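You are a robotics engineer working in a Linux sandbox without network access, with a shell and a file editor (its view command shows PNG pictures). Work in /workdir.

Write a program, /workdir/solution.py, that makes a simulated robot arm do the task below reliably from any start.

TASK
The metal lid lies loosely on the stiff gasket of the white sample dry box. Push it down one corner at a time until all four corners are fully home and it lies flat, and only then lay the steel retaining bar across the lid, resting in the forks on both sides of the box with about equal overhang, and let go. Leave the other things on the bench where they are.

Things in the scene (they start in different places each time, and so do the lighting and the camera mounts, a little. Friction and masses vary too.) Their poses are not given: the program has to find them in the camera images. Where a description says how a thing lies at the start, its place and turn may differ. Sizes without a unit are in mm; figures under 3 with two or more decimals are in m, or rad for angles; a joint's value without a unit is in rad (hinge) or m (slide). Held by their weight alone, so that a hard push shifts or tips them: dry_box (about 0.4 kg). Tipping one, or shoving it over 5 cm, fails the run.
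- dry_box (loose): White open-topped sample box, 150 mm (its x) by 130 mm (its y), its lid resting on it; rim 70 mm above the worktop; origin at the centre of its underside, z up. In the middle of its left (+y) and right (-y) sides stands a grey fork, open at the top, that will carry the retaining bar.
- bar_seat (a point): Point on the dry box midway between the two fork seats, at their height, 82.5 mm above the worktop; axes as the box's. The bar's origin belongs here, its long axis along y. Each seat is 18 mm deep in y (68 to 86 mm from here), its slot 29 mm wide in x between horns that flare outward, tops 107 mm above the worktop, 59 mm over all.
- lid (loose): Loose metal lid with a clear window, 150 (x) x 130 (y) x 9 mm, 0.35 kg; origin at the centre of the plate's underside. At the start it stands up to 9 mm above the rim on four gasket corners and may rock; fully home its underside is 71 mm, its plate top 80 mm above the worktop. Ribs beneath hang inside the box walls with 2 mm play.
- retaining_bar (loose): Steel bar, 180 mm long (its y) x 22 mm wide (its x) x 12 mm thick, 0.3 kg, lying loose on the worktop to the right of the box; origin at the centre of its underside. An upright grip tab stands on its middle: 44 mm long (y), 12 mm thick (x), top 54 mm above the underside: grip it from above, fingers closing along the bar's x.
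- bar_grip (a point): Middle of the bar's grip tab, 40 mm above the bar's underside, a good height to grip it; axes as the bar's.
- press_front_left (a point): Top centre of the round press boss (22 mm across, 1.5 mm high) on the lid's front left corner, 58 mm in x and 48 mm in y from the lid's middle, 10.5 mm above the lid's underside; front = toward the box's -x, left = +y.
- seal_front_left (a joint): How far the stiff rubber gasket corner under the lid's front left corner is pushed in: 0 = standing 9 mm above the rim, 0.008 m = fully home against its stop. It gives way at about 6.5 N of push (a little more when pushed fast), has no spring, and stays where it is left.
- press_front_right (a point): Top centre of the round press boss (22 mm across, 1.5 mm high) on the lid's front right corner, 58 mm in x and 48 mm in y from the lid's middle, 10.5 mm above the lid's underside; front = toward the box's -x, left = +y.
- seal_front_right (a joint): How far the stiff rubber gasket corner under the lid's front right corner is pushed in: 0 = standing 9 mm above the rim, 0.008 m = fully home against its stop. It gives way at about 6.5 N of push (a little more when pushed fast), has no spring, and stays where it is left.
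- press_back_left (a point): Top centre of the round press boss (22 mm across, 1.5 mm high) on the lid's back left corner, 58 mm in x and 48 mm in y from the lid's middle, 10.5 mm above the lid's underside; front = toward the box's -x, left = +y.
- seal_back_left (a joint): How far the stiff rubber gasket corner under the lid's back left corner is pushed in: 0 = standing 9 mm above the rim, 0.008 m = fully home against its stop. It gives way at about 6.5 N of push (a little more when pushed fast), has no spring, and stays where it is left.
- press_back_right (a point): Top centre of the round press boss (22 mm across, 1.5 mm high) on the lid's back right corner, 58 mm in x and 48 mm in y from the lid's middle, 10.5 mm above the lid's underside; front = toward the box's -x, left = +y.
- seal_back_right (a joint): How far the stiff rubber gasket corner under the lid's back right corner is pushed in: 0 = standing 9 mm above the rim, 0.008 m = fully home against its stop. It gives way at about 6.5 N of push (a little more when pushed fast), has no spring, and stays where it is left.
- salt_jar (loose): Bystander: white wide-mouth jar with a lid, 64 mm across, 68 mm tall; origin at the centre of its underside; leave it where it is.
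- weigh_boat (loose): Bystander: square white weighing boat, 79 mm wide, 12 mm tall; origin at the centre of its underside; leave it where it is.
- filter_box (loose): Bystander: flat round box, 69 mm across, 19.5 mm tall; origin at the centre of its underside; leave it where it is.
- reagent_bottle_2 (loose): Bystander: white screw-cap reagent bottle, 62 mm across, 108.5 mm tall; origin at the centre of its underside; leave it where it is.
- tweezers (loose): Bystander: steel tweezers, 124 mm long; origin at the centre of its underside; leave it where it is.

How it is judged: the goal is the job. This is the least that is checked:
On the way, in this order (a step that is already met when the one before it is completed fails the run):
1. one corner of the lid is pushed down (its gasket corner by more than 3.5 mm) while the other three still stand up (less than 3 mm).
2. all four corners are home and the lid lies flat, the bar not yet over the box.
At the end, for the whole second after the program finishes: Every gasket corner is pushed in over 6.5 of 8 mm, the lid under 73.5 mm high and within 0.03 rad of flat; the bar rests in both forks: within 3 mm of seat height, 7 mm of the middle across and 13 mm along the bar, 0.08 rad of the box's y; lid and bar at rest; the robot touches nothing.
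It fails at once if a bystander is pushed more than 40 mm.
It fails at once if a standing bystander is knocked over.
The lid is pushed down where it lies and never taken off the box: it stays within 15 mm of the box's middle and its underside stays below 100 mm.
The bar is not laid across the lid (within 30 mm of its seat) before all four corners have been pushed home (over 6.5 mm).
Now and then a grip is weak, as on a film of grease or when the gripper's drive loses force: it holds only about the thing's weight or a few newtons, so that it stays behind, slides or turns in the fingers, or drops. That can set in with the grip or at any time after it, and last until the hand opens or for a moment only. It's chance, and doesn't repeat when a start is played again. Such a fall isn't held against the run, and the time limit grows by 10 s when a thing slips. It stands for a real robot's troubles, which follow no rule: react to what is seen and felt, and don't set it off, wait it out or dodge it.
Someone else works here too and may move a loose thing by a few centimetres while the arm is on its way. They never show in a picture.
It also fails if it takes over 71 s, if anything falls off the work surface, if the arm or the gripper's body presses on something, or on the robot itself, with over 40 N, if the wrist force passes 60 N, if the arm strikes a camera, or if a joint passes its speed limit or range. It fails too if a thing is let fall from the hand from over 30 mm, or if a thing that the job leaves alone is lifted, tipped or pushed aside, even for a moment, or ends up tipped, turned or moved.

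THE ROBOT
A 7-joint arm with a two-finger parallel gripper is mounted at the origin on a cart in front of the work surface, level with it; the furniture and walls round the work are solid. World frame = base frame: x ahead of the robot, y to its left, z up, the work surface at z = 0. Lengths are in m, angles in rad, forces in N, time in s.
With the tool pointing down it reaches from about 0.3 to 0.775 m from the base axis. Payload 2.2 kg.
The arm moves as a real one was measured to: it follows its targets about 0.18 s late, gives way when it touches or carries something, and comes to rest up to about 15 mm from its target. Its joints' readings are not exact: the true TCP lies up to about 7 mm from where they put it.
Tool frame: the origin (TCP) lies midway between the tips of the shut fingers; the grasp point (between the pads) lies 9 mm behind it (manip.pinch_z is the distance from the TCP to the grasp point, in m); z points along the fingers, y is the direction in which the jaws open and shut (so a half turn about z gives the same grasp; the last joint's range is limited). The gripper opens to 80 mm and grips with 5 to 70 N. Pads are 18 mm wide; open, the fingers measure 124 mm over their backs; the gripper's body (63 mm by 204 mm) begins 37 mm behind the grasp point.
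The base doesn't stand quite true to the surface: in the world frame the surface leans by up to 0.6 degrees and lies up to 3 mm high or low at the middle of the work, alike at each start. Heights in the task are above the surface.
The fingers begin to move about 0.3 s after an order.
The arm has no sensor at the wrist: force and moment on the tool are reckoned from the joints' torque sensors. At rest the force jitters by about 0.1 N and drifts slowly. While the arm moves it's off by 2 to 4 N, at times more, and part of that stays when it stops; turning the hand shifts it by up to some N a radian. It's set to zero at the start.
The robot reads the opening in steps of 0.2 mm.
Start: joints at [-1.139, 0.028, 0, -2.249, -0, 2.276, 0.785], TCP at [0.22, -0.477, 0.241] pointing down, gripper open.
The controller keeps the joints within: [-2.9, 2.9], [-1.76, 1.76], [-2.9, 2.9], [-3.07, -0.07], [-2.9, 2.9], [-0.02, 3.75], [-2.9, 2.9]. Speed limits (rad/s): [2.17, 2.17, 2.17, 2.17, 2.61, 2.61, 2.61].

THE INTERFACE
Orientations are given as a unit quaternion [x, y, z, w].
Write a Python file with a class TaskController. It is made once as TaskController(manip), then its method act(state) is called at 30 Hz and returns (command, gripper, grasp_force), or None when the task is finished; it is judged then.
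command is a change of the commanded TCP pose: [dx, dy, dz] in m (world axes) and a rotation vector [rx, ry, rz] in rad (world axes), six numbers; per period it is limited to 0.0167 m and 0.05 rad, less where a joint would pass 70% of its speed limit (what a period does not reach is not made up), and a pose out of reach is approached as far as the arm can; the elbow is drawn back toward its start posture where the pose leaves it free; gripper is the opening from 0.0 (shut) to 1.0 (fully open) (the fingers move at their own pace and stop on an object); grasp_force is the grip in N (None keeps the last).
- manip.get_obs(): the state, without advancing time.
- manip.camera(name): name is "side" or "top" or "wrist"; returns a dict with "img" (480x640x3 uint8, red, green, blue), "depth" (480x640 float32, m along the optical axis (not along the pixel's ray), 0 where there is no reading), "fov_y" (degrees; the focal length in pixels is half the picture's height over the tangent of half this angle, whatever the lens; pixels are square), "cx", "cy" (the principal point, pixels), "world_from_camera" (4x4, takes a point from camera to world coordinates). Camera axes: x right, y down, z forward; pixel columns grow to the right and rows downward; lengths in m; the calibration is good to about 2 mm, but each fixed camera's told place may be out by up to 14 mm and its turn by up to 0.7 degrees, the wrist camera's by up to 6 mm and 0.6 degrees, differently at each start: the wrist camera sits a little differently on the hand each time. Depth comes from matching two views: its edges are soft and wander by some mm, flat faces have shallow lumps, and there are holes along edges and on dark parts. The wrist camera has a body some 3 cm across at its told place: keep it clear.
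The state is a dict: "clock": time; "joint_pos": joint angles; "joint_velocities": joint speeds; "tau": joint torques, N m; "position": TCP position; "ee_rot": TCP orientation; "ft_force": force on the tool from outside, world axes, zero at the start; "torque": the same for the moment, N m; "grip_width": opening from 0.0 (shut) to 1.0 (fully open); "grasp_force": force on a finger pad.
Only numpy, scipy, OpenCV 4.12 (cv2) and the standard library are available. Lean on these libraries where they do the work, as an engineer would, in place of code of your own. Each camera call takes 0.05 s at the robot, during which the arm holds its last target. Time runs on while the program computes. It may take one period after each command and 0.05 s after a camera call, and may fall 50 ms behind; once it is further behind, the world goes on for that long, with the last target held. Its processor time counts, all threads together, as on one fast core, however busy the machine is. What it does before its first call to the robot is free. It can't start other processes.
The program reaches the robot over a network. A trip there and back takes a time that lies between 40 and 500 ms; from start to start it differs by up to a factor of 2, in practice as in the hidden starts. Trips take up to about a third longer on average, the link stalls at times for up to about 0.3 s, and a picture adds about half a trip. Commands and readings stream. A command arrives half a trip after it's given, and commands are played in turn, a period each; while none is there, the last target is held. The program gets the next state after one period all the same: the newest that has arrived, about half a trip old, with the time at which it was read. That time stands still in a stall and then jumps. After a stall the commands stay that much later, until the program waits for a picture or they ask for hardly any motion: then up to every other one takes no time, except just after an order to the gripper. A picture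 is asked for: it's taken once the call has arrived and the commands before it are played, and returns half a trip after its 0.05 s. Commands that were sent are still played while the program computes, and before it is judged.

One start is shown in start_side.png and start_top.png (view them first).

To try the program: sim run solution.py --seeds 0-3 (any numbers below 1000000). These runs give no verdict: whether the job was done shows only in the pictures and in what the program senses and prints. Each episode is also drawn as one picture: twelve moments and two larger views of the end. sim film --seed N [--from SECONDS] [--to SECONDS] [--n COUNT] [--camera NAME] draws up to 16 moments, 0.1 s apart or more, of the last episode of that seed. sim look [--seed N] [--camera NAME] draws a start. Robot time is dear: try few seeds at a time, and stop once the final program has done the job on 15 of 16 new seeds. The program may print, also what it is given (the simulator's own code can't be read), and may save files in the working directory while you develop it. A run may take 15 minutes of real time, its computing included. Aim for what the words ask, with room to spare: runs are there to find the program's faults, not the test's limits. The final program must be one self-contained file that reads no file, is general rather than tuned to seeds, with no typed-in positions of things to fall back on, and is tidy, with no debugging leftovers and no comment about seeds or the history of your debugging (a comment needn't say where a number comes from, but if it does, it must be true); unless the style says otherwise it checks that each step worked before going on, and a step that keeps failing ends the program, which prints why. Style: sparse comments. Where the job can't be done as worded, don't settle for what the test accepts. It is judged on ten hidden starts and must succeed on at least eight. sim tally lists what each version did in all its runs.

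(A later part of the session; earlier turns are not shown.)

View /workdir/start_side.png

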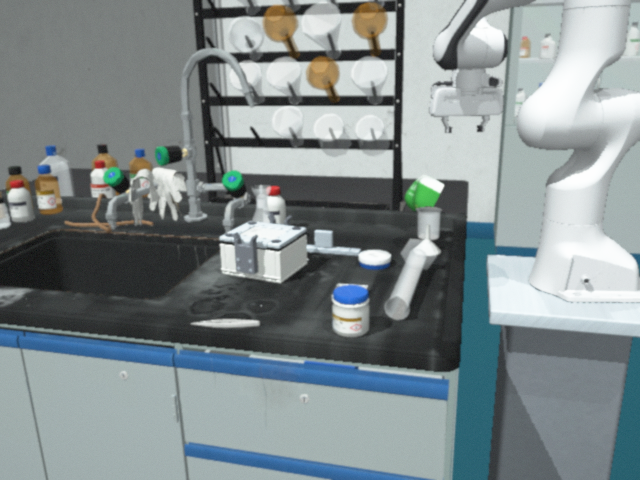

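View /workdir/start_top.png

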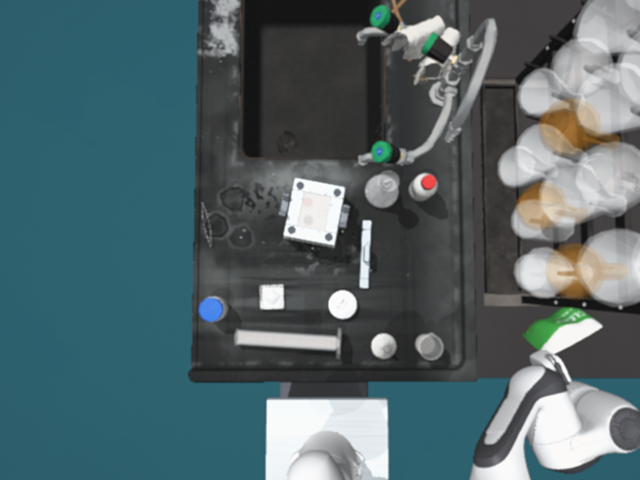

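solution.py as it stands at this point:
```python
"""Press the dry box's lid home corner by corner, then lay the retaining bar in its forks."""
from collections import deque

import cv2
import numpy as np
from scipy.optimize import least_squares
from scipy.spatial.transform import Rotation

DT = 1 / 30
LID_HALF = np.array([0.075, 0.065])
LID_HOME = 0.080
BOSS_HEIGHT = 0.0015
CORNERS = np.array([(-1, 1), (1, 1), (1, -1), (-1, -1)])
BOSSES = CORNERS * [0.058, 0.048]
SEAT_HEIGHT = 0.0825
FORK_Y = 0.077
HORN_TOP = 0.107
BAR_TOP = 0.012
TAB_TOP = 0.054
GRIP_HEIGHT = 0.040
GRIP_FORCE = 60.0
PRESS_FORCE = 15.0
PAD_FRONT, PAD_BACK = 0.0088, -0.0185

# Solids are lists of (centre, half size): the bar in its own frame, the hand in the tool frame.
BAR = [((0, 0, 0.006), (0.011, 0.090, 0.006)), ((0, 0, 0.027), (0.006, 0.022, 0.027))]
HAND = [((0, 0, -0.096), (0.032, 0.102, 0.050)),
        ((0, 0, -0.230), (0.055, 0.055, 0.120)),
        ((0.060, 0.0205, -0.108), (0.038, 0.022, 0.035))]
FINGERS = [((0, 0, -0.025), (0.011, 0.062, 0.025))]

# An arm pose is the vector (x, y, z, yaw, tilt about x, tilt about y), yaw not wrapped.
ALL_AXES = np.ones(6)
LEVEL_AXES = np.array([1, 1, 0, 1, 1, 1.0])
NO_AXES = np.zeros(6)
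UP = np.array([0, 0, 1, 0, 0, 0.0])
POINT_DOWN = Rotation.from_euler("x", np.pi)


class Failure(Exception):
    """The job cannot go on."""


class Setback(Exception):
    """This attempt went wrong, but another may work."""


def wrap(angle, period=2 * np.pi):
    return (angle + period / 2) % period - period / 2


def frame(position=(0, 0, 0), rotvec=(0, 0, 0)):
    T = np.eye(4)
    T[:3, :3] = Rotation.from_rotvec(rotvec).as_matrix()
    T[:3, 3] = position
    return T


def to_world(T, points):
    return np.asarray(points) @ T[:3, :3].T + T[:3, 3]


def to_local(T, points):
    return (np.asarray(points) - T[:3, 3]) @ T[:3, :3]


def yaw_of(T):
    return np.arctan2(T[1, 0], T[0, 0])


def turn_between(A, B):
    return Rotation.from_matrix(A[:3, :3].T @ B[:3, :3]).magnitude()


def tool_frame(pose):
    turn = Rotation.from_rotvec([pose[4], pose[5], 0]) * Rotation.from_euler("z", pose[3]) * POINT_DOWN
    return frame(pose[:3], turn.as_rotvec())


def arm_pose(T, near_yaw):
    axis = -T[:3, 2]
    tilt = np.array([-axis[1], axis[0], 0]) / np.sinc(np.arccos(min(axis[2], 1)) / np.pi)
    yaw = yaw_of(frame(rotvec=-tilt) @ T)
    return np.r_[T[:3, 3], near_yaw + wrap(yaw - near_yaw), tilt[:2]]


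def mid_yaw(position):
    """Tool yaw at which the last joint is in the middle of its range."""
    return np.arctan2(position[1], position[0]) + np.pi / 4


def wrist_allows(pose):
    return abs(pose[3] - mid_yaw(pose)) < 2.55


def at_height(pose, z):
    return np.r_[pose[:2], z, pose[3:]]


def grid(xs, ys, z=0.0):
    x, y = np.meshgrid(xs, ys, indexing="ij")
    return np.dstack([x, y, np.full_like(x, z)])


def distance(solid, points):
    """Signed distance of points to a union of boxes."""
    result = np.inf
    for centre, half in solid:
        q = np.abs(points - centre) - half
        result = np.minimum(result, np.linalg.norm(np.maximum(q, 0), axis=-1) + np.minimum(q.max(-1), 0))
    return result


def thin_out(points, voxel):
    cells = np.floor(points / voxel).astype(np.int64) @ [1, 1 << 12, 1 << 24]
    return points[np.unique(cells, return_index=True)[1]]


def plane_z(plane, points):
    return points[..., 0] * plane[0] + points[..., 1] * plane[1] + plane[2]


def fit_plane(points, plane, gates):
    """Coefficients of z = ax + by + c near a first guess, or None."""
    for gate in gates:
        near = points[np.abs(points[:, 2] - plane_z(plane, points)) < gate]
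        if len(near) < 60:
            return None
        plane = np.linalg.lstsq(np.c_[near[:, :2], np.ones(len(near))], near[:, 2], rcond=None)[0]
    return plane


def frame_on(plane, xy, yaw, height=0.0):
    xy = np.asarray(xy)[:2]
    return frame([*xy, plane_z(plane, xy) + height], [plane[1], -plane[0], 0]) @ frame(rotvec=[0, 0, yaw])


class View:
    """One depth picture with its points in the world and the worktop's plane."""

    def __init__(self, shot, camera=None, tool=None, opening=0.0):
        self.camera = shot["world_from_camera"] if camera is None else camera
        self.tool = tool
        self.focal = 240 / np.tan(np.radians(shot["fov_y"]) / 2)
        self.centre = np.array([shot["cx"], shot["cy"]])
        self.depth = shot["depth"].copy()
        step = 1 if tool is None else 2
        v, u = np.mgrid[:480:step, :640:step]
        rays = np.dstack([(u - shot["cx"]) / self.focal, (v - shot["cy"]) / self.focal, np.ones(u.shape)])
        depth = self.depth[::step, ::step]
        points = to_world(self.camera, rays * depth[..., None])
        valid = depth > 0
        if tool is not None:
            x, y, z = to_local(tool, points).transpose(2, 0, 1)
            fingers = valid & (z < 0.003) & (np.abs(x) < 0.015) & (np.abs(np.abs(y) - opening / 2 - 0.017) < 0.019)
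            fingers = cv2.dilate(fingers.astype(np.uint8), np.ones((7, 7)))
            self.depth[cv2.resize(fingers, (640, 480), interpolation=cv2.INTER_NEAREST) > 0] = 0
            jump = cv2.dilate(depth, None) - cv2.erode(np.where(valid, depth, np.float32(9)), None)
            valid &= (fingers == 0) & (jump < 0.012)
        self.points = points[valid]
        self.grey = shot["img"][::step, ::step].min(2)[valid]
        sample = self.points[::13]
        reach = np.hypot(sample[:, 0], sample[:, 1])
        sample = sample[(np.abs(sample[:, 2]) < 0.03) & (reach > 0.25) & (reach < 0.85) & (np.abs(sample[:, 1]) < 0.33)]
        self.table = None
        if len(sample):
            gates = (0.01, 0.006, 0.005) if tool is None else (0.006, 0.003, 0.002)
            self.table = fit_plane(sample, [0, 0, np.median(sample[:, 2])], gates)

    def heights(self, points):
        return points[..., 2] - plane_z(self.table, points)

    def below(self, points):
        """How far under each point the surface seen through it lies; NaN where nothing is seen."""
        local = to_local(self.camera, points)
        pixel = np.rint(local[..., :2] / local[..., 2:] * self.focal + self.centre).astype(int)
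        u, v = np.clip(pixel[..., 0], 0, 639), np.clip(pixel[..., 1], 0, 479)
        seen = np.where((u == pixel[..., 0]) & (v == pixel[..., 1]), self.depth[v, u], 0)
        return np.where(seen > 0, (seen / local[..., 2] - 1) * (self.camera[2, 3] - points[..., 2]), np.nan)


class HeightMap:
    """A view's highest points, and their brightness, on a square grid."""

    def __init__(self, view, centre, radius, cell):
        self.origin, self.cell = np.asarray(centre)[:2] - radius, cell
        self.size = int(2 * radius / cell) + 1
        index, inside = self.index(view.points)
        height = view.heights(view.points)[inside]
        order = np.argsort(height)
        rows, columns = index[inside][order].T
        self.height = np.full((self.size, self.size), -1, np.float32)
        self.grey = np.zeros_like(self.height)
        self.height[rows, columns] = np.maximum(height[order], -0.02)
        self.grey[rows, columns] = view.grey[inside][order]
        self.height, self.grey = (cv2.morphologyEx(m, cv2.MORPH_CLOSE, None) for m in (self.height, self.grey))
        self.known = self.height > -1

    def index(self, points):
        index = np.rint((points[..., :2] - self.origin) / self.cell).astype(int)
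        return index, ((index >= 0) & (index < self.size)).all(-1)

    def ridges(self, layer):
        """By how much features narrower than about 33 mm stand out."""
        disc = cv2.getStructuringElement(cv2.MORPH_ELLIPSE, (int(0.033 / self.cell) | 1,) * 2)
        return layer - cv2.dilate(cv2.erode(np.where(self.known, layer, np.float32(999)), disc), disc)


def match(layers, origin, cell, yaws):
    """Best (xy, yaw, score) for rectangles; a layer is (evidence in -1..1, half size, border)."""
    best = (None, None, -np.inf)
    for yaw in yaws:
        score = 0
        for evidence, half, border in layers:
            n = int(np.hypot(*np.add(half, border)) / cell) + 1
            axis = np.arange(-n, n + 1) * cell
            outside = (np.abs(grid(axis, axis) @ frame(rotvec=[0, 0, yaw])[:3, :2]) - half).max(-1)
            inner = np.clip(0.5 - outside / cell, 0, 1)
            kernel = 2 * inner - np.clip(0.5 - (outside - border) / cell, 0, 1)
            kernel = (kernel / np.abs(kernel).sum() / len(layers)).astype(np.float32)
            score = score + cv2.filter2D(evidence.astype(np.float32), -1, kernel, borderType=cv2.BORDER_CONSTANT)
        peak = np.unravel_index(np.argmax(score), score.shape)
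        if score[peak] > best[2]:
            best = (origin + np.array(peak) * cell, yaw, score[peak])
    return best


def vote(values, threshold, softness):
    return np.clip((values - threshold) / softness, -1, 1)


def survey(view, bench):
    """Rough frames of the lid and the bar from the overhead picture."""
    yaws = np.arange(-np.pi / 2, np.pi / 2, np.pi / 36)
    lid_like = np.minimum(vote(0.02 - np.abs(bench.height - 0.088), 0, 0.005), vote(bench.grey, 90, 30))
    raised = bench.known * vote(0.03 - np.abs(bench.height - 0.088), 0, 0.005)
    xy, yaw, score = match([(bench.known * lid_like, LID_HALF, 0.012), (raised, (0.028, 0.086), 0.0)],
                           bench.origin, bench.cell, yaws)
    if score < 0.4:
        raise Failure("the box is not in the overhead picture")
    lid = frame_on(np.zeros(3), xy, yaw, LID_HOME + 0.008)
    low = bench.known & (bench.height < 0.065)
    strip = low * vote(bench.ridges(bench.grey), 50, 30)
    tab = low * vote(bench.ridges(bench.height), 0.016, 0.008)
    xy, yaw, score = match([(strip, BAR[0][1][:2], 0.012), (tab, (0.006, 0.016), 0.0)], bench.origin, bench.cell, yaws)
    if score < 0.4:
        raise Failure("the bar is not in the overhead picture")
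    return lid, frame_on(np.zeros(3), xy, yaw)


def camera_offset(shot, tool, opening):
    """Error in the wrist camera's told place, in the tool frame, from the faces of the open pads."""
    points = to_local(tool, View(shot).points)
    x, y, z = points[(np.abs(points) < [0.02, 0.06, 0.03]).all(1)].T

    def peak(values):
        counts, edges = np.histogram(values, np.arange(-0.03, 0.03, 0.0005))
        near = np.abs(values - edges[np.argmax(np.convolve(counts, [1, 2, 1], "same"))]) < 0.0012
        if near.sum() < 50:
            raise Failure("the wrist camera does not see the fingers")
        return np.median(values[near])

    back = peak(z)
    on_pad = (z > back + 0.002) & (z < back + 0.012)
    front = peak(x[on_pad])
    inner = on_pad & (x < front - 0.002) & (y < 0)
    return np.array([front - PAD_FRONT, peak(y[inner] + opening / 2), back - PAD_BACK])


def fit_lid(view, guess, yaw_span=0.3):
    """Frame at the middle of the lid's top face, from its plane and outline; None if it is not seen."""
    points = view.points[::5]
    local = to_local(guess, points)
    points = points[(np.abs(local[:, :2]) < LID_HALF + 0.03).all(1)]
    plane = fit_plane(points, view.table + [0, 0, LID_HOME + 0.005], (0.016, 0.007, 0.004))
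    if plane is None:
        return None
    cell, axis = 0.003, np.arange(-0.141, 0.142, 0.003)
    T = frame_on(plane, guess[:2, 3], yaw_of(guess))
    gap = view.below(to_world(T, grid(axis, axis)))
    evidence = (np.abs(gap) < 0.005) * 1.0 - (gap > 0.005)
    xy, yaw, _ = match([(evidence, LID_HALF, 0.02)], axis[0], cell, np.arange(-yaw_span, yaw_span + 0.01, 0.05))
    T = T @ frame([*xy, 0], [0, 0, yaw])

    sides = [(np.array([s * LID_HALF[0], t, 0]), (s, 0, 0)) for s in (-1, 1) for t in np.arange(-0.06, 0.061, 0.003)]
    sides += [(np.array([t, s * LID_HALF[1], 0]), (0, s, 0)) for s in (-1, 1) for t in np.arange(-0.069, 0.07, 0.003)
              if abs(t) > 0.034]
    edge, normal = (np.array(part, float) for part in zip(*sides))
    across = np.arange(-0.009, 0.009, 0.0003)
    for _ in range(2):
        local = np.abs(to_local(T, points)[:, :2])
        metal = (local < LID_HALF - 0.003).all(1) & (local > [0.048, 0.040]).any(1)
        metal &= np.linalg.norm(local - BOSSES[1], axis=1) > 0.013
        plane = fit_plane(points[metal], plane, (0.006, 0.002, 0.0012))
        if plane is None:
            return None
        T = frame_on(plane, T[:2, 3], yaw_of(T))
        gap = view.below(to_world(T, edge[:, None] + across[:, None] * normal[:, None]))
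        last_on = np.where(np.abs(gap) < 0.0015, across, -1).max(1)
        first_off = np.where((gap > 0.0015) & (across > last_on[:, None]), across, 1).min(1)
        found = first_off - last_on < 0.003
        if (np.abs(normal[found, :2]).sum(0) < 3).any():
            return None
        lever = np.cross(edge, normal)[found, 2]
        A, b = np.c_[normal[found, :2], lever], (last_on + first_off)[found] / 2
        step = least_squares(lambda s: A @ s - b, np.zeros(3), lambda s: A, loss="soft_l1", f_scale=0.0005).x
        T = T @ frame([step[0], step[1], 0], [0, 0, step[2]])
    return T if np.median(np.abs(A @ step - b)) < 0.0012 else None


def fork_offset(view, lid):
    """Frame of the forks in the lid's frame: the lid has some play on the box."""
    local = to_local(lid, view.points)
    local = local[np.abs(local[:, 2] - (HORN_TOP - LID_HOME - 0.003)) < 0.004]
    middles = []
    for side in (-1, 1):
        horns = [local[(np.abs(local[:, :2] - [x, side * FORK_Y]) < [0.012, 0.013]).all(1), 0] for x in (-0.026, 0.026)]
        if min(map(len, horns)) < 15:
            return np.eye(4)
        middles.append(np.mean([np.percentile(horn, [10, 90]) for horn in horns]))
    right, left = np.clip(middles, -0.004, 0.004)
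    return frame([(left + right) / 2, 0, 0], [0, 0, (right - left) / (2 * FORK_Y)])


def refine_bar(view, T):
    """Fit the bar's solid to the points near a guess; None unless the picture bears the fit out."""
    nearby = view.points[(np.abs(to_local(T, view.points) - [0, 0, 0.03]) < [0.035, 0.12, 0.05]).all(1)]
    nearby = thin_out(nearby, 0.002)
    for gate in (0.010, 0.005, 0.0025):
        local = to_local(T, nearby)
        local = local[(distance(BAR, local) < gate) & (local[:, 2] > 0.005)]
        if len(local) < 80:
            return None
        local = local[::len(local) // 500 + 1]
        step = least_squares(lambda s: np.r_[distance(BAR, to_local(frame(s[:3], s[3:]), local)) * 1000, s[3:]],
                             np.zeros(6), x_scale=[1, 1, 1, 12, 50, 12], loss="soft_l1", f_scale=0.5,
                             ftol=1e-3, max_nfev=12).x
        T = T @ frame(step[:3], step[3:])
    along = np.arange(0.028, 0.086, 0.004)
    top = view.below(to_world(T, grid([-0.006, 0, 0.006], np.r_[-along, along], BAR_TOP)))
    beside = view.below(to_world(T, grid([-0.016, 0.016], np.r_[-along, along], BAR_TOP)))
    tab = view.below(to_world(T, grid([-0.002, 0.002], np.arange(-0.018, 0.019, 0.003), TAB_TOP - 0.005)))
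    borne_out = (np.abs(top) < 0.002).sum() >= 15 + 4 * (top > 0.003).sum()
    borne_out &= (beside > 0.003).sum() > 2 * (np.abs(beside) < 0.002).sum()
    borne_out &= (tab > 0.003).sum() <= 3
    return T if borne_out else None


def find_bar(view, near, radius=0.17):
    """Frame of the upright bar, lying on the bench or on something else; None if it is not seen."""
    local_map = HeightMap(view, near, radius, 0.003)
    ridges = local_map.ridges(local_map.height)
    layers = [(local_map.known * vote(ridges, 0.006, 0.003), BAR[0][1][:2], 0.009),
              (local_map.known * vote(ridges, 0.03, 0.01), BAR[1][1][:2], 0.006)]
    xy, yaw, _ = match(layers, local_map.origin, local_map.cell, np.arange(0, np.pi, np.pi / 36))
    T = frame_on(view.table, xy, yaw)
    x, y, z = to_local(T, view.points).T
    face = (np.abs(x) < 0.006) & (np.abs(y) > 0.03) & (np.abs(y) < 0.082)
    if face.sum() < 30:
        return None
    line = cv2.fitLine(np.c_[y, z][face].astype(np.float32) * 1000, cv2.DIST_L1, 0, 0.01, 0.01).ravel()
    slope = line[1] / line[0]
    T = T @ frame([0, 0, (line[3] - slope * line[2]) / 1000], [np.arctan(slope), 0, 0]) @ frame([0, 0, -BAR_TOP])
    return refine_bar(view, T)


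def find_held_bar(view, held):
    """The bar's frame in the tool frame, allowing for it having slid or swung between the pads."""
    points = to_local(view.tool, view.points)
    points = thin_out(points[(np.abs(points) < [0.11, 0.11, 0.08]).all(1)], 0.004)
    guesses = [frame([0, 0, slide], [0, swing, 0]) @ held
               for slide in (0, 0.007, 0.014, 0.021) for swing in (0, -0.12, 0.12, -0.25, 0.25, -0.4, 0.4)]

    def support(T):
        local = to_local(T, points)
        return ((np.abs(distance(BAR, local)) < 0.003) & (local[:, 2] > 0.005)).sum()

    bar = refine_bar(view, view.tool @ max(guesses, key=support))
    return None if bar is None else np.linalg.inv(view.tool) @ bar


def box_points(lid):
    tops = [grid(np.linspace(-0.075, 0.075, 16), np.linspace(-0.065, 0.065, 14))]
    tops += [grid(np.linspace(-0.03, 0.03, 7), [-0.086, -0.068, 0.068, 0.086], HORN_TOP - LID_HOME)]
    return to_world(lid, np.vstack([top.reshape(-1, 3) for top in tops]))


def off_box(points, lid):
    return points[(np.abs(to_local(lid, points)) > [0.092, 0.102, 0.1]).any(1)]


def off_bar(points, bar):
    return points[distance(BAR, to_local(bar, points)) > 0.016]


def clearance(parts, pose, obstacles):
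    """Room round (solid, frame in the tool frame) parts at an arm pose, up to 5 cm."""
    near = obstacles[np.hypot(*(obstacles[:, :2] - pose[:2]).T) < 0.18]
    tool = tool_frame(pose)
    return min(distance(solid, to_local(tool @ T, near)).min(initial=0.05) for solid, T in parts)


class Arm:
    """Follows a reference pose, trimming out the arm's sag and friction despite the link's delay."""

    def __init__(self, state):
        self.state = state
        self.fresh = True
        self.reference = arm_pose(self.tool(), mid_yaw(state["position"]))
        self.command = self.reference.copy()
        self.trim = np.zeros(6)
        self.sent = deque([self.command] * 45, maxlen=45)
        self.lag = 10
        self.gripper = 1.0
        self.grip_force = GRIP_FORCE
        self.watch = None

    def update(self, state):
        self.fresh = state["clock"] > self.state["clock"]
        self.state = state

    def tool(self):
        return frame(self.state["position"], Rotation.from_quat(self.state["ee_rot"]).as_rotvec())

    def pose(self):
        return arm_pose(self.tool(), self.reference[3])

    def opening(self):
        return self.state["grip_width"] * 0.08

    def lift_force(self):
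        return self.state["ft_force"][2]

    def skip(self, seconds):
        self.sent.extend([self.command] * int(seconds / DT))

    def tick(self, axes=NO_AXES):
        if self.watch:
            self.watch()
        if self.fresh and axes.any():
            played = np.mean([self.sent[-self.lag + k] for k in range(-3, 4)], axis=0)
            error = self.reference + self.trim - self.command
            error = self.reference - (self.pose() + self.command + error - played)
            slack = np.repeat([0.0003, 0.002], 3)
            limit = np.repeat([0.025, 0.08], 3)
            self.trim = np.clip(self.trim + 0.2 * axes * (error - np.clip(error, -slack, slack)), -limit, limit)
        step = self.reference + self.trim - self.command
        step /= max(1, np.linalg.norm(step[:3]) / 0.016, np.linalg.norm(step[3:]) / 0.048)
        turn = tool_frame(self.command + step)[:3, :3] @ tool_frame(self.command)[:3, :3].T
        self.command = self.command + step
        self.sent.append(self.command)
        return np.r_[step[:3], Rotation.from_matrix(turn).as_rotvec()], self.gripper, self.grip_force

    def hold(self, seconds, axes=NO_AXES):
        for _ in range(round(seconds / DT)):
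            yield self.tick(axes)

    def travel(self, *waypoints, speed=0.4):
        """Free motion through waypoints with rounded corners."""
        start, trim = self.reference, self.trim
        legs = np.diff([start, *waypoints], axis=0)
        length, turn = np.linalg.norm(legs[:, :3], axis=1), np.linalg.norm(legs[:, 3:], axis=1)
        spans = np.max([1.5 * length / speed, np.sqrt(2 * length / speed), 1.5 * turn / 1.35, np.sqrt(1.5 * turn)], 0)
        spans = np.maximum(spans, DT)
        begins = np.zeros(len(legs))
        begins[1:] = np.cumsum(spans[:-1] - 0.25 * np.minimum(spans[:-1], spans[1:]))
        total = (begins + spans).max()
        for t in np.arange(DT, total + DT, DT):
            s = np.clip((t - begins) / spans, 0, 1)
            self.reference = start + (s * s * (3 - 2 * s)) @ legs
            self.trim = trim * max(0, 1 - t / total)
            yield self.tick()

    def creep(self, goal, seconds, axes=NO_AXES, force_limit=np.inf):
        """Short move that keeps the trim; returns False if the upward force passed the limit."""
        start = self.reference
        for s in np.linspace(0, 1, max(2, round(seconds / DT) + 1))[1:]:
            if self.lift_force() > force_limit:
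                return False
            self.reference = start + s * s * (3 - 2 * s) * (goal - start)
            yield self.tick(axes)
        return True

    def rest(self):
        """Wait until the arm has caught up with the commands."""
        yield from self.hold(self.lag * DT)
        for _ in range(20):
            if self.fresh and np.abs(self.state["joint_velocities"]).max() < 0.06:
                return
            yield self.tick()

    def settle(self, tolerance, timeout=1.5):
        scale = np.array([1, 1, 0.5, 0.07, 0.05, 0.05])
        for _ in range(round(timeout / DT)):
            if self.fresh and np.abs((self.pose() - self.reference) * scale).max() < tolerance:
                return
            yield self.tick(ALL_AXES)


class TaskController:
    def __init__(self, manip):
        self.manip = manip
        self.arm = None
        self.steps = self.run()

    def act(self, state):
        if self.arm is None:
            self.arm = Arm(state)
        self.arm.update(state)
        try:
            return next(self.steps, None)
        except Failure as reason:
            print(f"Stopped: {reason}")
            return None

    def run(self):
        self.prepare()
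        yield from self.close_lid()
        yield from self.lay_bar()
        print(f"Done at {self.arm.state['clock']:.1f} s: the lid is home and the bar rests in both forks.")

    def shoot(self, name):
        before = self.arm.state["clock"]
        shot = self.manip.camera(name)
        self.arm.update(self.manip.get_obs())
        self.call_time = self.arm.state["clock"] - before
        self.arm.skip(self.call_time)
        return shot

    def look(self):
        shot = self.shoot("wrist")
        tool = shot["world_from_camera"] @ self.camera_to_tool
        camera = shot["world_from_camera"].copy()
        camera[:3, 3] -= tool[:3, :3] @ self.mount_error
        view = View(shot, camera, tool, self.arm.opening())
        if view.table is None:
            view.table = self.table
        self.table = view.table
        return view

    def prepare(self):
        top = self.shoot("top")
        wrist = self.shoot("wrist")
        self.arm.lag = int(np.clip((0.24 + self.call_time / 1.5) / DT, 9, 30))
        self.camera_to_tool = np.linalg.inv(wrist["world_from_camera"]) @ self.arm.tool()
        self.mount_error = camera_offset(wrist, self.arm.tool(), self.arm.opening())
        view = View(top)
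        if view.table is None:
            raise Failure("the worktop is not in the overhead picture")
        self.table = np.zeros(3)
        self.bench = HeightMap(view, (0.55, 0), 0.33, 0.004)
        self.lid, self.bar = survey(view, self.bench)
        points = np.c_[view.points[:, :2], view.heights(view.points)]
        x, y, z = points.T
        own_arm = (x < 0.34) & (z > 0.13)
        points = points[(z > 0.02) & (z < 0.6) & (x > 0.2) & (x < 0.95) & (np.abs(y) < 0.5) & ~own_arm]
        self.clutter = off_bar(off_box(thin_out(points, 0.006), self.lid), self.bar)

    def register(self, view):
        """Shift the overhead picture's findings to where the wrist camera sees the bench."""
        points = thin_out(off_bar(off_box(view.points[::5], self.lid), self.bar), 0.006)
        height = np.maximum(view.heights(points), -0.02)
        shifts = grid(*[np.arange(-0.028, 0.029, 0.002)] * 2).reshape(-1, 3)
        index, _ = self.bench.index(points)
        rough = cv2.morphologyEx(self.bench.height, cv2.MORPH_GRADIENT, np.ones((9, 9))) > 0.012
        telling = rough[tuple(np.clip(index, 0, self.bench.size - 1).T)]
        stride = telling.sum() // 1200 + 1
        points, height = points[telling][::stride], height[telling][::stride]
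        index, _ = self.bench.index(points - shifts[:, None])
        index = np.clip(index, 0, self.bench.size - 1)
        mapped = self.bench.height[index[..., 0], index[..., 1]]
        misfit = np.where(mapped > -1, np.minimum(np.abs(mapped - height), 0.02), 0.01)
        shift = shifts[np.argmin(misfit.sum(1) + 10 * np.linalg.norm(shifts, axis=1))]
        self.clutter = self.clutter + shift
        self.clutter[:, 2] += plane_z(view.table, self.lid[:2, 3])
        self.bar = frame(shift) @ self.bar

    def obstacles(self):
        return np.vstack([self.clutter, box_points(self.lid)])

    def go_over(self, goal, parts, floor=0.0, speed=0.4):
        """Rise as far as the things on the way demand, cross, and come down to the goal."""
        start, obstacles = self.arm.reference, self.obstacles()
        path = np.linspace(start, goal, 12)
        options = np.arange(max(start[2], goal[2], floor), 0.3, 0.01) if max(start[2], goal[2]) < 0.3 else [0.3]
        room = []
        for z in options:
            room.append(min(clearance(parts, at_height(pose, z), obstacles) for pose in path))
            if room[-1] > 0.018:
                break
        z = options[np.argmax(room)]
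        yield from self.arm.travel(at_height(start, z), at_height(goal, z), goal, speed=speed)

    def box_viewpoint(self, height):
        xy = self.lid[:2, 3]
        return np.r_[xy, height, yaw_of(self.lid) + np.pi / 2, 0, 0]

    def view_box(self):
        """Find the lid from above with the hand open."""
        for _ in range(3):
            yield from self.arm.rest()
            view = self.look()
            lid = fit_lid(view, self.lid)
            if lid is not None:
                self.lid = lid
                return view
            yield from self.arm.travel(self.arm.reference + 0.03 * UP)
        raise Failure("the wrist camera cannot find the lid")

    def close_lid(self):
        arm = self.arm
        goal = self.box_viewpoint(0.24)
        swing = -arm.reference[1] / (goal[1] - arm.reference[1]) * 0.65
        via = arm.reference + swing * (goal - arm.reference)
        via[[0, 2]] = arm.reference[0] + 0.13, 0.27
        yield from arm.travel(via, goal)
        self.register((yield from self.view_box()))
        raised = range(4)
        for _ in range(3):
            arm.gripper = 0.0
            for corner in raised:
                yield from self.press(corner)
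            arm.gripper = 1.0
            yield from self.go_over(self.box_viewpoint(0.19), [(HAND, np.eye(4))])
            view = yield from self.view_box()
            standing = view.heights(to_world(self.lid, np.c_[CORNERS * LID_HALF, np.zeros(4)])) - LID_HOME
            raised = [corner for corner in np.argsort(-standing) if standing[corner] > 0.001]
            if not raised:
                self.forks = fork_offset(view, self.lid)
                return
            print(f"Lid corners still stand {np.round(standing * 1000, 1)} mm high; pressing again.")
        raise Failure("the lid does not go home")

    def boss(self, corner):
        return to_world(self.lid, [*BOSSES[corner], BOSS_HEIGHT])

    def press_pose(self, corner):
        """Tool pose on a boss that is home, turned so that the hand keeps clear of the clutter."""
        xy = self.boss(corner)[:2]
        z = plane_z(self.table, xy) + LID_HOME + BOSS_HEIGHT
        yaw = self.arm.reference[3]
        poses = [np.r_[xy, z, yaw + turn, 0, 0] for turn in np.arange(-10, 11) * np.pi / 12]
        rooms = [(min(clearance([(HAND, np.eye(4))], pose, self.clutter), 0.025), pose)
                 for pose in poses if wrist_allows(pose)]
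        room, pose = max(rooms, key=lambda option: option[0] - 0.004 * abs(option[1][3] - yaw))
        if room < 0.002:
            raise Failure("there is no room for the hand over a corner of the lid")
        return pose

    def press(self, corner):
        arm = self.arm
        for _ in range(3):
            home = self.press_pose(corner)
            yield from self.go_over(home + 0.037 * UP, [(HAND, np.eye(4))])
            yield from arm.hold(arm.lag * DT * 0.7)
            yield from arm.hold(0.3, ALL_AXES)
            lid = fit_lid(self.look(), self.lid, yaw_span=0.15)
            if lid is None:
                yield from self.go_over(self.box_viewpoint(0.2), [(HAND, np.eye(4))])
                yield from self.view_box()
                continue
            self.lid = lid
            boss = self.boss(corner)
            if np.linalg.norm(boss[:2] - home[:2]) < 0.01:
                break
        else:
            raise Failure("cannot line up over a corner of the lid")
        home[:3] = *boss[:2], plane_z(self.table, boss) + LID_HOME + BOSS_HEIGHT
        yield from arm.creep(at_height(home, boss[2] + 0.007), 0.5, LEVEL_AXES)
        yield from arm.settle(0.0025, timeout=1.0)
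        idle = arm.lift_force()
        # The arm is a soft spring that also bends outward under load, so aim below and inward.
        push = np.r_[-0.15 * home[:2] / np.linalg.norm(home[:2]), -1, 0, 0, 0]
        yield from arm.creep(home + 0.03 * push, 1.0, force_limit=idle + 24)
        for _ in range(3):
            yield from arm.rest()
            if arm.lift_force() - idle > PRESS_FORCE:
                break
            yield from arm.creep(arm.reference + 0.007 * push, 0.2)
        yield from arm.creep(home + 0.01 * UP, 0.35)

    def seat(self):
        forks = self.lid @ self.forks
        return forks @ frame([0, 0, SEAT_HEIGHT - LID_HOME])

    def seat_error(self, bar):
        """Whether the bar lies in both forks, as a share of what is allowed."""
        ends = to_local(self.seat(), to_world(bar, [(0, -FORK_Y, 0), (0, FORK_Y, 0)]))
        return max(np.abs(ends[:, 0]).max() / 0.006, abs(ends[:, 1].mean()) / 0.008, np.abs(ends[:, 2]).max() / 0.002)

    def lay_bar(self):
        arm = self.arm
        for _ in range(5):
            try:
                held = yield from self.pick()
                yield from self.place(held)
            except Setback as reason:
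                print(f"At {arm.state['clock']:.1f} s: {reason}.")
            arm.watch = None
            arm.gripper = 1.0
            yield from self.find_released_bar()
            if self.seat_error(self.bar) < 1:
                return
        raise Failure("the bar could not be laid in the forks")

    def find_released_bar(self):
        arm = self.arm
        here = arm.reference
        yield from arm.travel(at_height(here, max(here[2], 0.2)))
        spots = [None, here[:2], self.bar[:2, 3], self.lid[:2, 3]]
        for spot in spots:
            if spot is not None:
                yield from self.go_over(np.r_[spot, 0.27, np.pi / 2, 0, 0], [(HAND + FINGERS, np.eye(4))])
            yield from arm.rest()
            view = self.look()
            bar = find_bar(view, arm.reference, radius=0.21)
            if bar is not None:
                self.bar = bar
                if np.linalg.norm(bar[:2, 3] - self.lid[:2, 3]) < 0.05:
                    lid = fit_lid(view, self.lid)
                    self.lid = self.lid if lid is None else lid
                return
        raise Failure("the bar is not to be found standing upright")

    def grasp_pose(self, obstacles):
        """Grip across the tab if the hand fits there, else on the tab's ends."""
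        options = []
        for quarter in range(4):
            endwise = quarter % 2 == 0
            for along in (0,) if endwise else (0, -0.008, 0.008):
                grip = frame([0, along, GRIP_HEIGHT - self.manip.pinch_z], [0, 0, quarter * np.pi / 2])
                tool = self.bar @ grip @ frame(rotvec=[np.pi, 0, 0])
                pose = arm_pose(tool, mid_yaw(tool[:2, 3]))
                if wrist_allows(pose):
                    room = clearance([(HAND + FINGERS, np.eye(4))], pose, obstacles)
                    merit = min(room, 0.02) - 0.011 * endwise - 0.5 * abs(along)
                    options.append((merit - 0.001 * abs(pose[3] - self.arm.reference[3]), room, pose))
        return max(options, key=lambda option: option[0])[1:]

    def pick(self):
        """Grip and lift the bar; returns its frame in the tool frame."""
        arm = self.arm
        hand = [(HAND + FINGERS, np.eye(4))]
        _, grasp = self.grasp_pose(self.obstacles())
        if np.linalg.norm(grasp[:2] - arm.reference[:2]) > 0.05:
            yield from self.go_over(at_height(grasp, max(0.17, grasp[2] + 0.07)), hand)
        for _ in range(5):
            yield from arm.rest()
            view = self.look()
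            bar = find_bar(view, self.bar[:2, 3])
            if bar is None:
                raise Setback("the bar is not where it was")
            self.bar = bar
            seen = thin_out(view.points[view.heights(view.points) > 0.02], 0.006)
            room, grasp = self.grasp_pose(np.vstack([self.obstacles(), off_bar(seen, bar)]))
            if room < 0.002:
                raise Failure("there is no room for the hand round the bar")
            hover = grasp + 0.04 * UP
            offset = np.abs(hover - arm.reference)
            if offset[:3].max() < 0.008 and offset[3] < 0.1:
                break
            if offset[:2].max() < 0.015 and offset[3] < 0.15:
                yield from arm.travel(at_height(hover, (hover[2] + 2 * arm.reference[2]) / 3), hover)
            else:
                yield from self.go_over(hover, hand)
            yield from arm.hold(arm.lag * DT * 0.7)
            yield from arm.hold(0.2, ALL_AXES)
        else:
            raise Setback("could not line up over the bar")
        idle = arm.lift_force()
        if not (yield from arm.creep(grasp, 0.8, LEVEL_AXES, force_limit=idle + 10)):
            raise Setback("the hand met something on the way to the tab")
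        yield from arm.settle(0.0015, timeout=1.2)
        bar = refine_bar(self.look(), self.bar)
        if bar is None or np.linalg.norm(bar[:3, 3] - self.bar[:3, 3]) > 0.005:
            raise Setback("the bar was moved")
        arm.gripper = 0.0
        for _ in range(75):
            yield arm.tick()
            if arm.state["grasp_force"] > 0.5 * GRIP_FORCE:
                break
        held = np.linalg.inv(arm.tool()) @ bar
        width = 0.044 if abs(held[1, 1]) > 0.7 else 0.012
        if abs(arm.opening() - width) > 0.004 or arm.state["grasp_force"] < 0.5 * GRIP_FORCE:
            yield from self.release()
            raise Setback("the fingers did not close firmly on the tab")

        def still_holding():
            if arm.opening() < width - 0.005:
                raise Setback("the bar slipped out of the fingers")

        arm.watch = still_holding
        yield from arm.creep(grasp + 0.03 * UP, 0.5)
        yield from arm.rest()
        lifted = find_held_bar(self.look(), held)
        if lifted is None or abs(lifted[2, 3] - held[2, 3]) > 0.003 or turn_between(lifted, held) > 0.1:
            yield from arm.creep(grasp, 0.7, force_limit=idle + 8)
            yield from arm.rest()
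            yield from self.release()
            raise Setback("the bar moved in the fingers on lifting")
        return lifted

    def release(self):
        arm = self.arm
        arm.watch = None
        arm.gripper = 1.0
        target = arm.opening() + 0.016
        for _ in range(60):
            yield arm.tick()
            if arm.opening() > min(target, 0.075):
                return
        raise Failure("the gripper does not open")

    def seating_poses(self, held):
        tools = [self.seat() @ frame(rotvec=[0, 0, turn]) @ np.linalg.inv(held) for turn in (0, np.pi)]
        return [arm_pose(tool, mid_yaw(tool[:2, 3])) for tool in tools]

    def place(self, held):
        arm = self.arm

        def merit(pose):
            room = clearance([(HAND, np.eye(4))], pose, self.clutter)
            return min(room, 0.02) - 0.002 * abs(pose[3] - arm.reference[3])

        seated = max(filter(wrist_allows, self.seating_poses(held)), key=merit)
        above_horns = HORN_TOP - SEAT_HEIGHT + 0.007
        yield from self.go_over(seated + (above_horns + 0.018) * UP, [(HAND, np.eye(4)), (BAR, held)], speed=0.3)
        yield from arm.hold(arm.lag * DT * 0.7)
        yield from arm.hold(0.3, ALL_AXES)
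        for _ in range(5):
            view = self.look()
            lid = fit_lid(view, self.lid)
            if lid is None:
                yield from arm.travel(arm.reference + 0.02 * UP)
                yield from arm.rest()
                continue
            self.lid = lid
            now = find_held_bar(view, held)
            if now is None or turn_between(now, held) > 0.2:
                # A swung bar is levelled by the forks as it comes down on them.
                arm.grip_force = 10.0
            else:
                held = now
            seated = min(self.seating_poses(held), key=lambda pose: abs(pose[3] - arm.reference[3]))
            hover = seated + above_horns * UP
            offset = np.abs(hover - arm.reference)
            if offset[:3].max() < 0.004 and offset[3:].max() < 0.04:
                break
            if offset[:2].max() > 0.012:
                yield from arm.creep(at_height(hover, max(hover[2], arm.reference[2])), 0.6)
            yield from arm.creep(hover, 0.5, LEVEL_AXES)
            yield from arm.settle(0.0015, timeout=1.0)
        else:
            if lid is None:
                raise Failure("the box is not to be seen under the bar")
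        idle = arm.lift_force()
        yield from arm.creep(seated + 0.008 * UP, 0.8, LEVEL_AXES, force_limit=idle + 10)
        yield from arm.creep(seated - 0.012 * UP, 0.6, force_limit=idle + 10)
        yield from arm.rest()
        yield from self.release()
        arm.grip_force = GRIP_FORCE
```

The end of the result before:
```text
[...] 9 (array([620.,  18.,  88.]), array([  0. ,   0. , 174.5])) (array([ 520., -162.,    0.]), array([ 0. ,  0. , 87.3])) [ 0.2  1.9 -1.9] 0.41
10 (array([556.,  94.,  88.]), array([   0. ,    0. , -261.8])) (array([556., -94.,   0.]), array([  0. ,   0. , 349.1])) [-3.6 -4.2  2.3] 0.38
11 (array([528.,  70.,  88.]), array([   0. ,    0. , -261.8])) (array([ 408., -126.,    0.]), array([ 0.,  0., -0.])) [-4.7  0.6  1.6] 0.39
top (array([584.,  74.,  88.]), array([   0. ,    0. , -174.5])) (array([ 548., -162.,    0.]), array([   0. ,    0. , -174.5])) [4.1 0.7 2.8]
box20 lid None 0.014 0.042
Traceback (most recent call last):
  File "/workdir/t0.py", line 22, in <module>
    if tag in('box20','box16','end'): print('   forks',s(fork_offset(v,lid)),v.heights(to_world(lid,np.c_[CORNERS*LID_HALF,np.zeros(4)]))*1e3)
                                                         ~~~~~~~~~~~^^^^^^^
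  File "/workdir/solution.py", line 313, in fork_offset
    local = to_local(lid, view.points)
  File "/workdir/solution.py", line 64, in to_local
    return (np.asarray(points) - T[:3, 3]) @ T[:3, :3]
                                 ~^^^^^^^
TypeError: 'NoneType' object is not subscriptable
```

```bash
cd /workdir; cat > t1.py <<'E'
import pickle,numpy as np
from solution import *
d=pickle.load(open('d/start3.pkl','rb'));v=View(d['top']); b=HeightMap(v,(.55,0),.33,.004)
l=np.minimum(vote(0.02 - np.abs(b.height - 0.088), 0, 0.005), vote(b.grey, 90, 30))
cv2.imwrite('m.png',cv2.resize(np.hstack([b.grey,np.clip(b.height*2000,0,255),(l*b.known+1)*127]),None,fx=3.5,fy=3.5,interpolation=0))
log,pics=pickle.load(open('d/e580.pkl','rb'))
import sys
def tr(f,e,a):
    if f.f_code.co_name!='fit_lid': return
    if e=='return': L=f.f_locals; print(f.f_lineno,{k:L.get(k) for k in('plane','xy','yaw','step')},L['found'].sum() if 'found' in L else 0, np.round(L['b']*1e3,1) if 'b' in L else 0)
    return tr
sys.settrace(tr)
c=pics[2][1]; a=Arm(pics[2][2]); v=View(c,c['world_from_camera'],a.tool(),0.0006); fit_lid(v,frame_on(np.zeros(3),(.584,.074),-.17,.088))
E
python3 t1.py
```

View /workdir/m.png

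```text
308 {'plane': array([ 0.01801171, -0.00227447,  0.07595842]), 'xy': array([ 0.003, -0.003]), 'yaw': np.float64(0.04999999999999993), 'step': array([4.95631032e-05, 3.87532764e-05, 1.38528327e-04])} 130 [-3.2 -2.9 -2.3 -2.9 -2.9 -3.2 -2.3 -2.3 -2.  -3.2 -3.2 -2.  -1.4 -2.
 -2.  -2.  -2.  -1.7 -2.  -1.7 -2.  -1.7 -1.7 -2.3 -2.9 -2.3 -2.  -2.
 -1.7 -2.3 -2.3 -2.3 -2.3 -1.1 -1.7 -2.6 -2.3 -2.6 -2.3 -2.  -2.3 -2.6
 -2.  -1.7 -1.4 -1.1 -2.  -2.  -2.3 -2.  -1.7 -2.  -2.  -2.9 -2.6 -2.3
 -2.9 -1.7 -2.3 -2.  -2.3 -2.  -1.7 -1.4 -1.7 -2.  -2.6 -2.9 -2.3 -2.3
 -1.7 -2.3 -2.6 -2.3 -3.2 -2.9 -2.3 -2.6 -2.3 -1.1 -2.  -2.  -3.2 -2.3
 -2.9 -2.6 -2.9 -2.  -1.4 -2.  -3.2 -1.7 -2.3 -2.9 -1.1 -1.1 -1.7 -2.9
 -2.3 -2.  -1.4 -0.8 -1.4 -2.  -3.2 -2.9 -2.3 -2.  -1.4 -2.3 -1.7 -1.7
 -1.7 -1.7 -2.3 -2.6 -2.  -2.6 -1.1 -1.1 -1.1 -1.7 -2.3 -2.3 -1.4 -1.7
 -1.7 -2.  -1.7 -1.4]
[ WARN:0@0.371] global loadsave.cpp:1063 imwrite_ Unsupported depth image for selected encoder is fallbacked to CV_8U.
```

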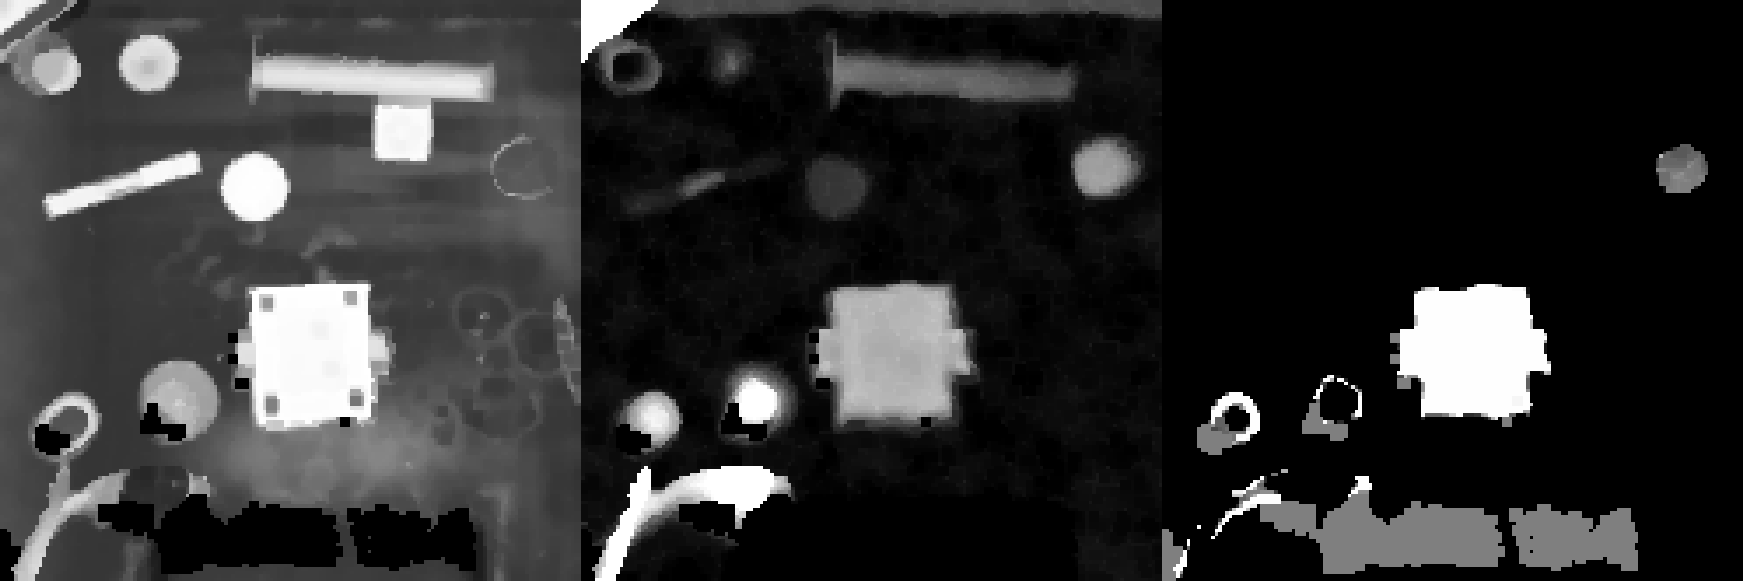

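```bash
cd /workdir; python3 - <<'E'
s=open('solution.py').read()
s=s.replace("""    lid_like = np.minimum(vote(0.02 - np.abs(bench.height - 0.088), 0, 0.005), vote(bench.grey, 90, 30))
    raised = bench.known * vote(0.03 - np.abs(bench.height - 0.088), 0, 0.005)
    xy, yaw, score = match([(bench.known * lid_like, LID_HALF, 0.012), (raised, (0.028, 0.086), 0.0)],
                           bench.origin, bench.cell, yaws)
""","""    raised = bench.known * vote(0.035 - np.abs(bench.height - 0.083), 0, 0.01)
    xy, yaw, score = match([(raised, LID_HALF, 0.012), (raised, (0.028, 0.086), 0.008)], bench.origin, bench.cell, yaws)
""")
s=s.replace("""        A, b = np.c_[normal[found, :2], lever], (last_on + first_off)[found] / 2
""","""        # Soft depth edges make the face end some four pixels early.
        inset = 4 * to_local(view.camera, to_world(T, edge))[:, 2] / view.focal
        A, b = np.c_[normal[found, :2], lever], ((last_on + first_off) / 2 + inset)[found]
""")
s=s.replace("    return T if np.median(np.abs(A @ step - b)) < 0.0012 else None","    print('      res',len(b),np.median(b)*1e3,np.median(np.abs(A @ step - b))*1e3)\n    return T if np.median(np.abs(A @ step - b)) < 0.0015 else None")
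open('solution.py','w').write(s)
E
OMP_NUM_THREADS=1 OPENBLAS_NUM_THREADS=1 python3 t0.py | sed 's/array//g'; sed -i "/print('      res'/d" solution.py
```

```text
0 (([556., 158.,  88.]), ([   0. ,    0. , -261.8])) (([ 548., -110.,    0.]), ([ 0. ,  0. , 87.3])) [-2.5  1.7 -2.8] 0.5
1 (([620.,  98.,  88.]), ([  0. ,   0. , 261.8])) (([ 572., -126.,    0.]), ([    0. ,     0. , -1483.5])) [-2.5 -4.9 -0.9] 0.47
2 (([564.,   6.,  88.]), ([   0. ,    0. , -261.8])) (([ 460., -194.,    0.]), ([    0. ,     0. , -1047.2])) [-4.3 -0.1  0.3] 0.44
3 (([620.,  26.,  88.]), ([ 0.,  0., -0.])) (([ 428., -194.,    0.]), ([  0. ,   0. , 261.8])) [ 0.9 -0.3 -2.8] 0.48
4 (([636., -10.,  88.]), ([   0. ,    0. , -261.8])) (([ 488., -234.,    0.]), ([   0.,    0., 1309.])) [ 0.8 -0.5  4.3] 0.48
5 (([584.,  74.,  88.]), ([  0. ,   0. , -87.3])) (([ 548., -162.,    0.]), ([   0. ,    0. , -174.5])) [4.1 0.7 2.8] 0.45
6 (([500., 134.,  88.]), ([  0. ,   0. , -87.3])) (([ 492., -254.,    0.]), ([    0. ,     0. , -1047.2])) [ 0.5  1.3 -4.5] 0.43
7 (([580., 150.,  88.]), ([   0. ,    0. , -174.5])) (([ 488., -186.,    0.]), ([    0.,     0., -1309.])) [ 0.3 -2.4 -1.6] 0.45
8 (([540.,  98.,  88.]), ([  0. ,   0. , 174.5])) (([ 452., -198.,    0.]), ([   0. ,    0. , -436.3])) [-1.1 -2.9 -1.4] 0.4
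9 (([620.,  18.,  88.]), ([  0. ,   0. , 174.5])) (([ 520., -162.,    0.]), ([ 0. ,  0. , 87.3])) [ 0.2  1.9 -1.9] 0.42
10 (([556.,  94.,  88.]), ([   0. ,    0. , -261.8])) (([556., -94.,   0.]), ([  0. ,   0. , 349.1])) [-3.6 -4.2  2.3] 0.41
11 (([528.,  70.,  88.]), ([   0. ,    0. , -261.8])) (([ 408., -126.,    0.]), ([ 0.,  0., -0.])) [-4.7  0.6  1.6] 0.39
top (([584.,  74.,  88.]), ([  0. ,   0. , -87.3])) (([ 548., -162.,    0.]), ([   0. ,    0. , -174.5])) [4.1 0.7 2.8]
      res 130 -0.014394303978997068 0.3290733973928355
box20 lid (([586.2,  67. ,  89.2]), ([   0.1,  -18.2, -131.1])) 0.015 0.051
   forks (([0., 0., 0.]), ([0., 0., 0.])) [87.6 87.9 87.6 87.3]
   shift [  8. -10.   0.] 0.07254877100000012
      res 14 -0.4621796090389507 0.9692463036348469
hover0 lid (([582.9,  84.1,  90.4]), ([ -7.3, -12.9, 125. ])) 0.014 0.049
press0 lid None 0.019 0.06
hover1 lid None 0.02 0.041
press1 lid None 0.012 0.038
hover2 lid None 0.016 0.045
press2 lid None 0.016 0.043
hover3 lid None 0.016 0.041
press3 lid None 0.015 0.039
      res 119 -0.24154776612434814 0.38342955730639855
box16 lid (([598.4,  70.1,  81.9]), ([  -0.7,  -15.5, -148.1])) 0.014 0.047
   forks (([0., 0., 0.]), ([0., 0., 0.])) [80.  80.  79.9 80. ]
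bar17 bar (([ 554.2, -169.2,   -0.1]), ([   3.9,   15. , 2972.2])) 0.188
bar8 bar (([ 554.3, -166.9,   -0.2]), ([   3.6,   21.2, 2983.3])) 0.159
bar3 bar (([ 553.8, -165.6,   -0.2]), ([   1. ,   11.8, 2980.4])) 0.196
grip bar (([ 548. , -164.2,   -0.3]), ([  -0.9,   10.9, 2949.8])) 0.216
lift held (([-2.3,  0.2, 35.6]), ([ 3129.7,    -5.2, -1567.6])) 0.03
      res 113 -0.3698957421807557 0.4073830057447379
over lid (([598.5,  70.2,  81.9]), ([  -0.8,  -15.8, -148.1])) 0.017 0.041
over held (([-2.5,  0.3, 35.3]), ([ 3137.4,   -13.6, -1568.7])) 0.044
      res 116 -0.3170895679359649 0.3343714148993514
seated lid (([598. ,  70.7,  81.5]), ([  -0.1,  -15.4, -148. ])) 0.015 0.047
seated held (([-2.8, -0.8, 33.2]), ([ 3136.6,    20.7, -1560.1])) 0.043
      res 130 -0.08759333821573598 0.43928702319395785
end lid (([599.2,  69.3,  81.9]), ([  -1.9,  -16.4, -152.1])) 0.017 0.047
   forks (([0.6, 0. , 0. ]), ([ 0.,  0., -5.])) [80.  80.  80.1 80. ]
end bar (([601.8,  63.9,  84.2]), ([   1.2,   -3.9, 2988.6])) 0.187
top (([540.,  98.,  88.]), ([  0. ,   0. , 174.5])) (([ 452., -198.,    0.]), ([   0. ,    0. , -436.3])) [-1.1 -2.9 -1.4]
      res 130 -0.14774047591907882 0.31633369713900417
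box20 lid (([545.9, 100.8,  89.6]), ([-10.7, -23. , 171.5])) 0.014 0.042
   forks (([0., 0., 0.]), ([0., 0., 0.])) [86.9 87.5 88.  87.4]
   shift [12. -4.  0.] 0.10070521199999938
hover0 lid None 0.015 0.035
press0 lid None 0.015 0.034
      res 36 1.289784434824941 0.2856412654035366
hover1 lid (([544.6, 103.7,  87.2]), ([-41.5, -50.4, 177.2])) 0.014 0.042
press1 lid None 0.014 0.034
hover2 lid None 0.013 0.036
press2 lid None 0.014 0.034
      res 26 -0.48263008298917753 0.2200391959945673
hover3 lid (([547.2, 101. ,  83.5]), ([-26. ,  26. , 153.1])) 0.015 0.044
press3 lid None 0.014 0.033
      res 122 -0.3786936868832878 0.39314207943545126
box16 lid (([547.7, 103.1,  82.1]), ([ -5.6, -19.7, 166.3])) 0.014 0.04
   forks (([0., 0., 0.]), ([0., 0., 0.])) [79.8 79.9 79.9 79.8]
bar17 bar (([ 466.8, -185.5,   -0.6]), ([   7.9,   26. , 2710.5])) 0.158
bar8 bar (([ 466.7, -182.5,   -0.6]), ([   4.3,   22.8, 2711.6])) 0.162
bar3 bar (([ 466.3, -181.5,   -0.7]), ([  -0.4,   16.5, 2711.9])) 0.173
grip bar (([ 462.5, -179.3,   -1. ]), ([  -5.1,   17.6, 2694.9])) 0.167
lift held (([19.9,  1.2, 34.8]), ([-3139.7,   -19.8, -1568. ])) 0.027
      res 118 -0.24884491054984648 0.31880442255632574
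over lid (([547.9, 103. ,  82.1]), ([ -6.3, -20.9, 166.1])) 0.013 0.039
over held (([20. ,  1.1, 35.2]), ([-3140.4,   -11.2, -1568.3])) 0.034
      res 118 -0.5045301890541162 0.5082366561081537
seated lid (([547.1, 103.6,  81.7]), ([ -6.2, -19.7, 170.6])) 0.014 0.041
seated held (([20.7,  0.6, 34.7]), ([ 3124.4,    -3.9, -1577.5])) 0.041
      res 130 0.0036848989991677527 0.38349138850744185
end lid (([548.4, 102.1,  82.1]), ([ -6.9, -18.9, 166.4])) 0.013 0.039
   forks (([-0.8,  0. ,  0. ]), ([ 0. ,  0. , -0.3])) [79.9 79.9 79.9 79.9]
end bar (([542. , 114.3,  84.3]), ([ -5.9, -12.1, 163.2])) 0.155
```

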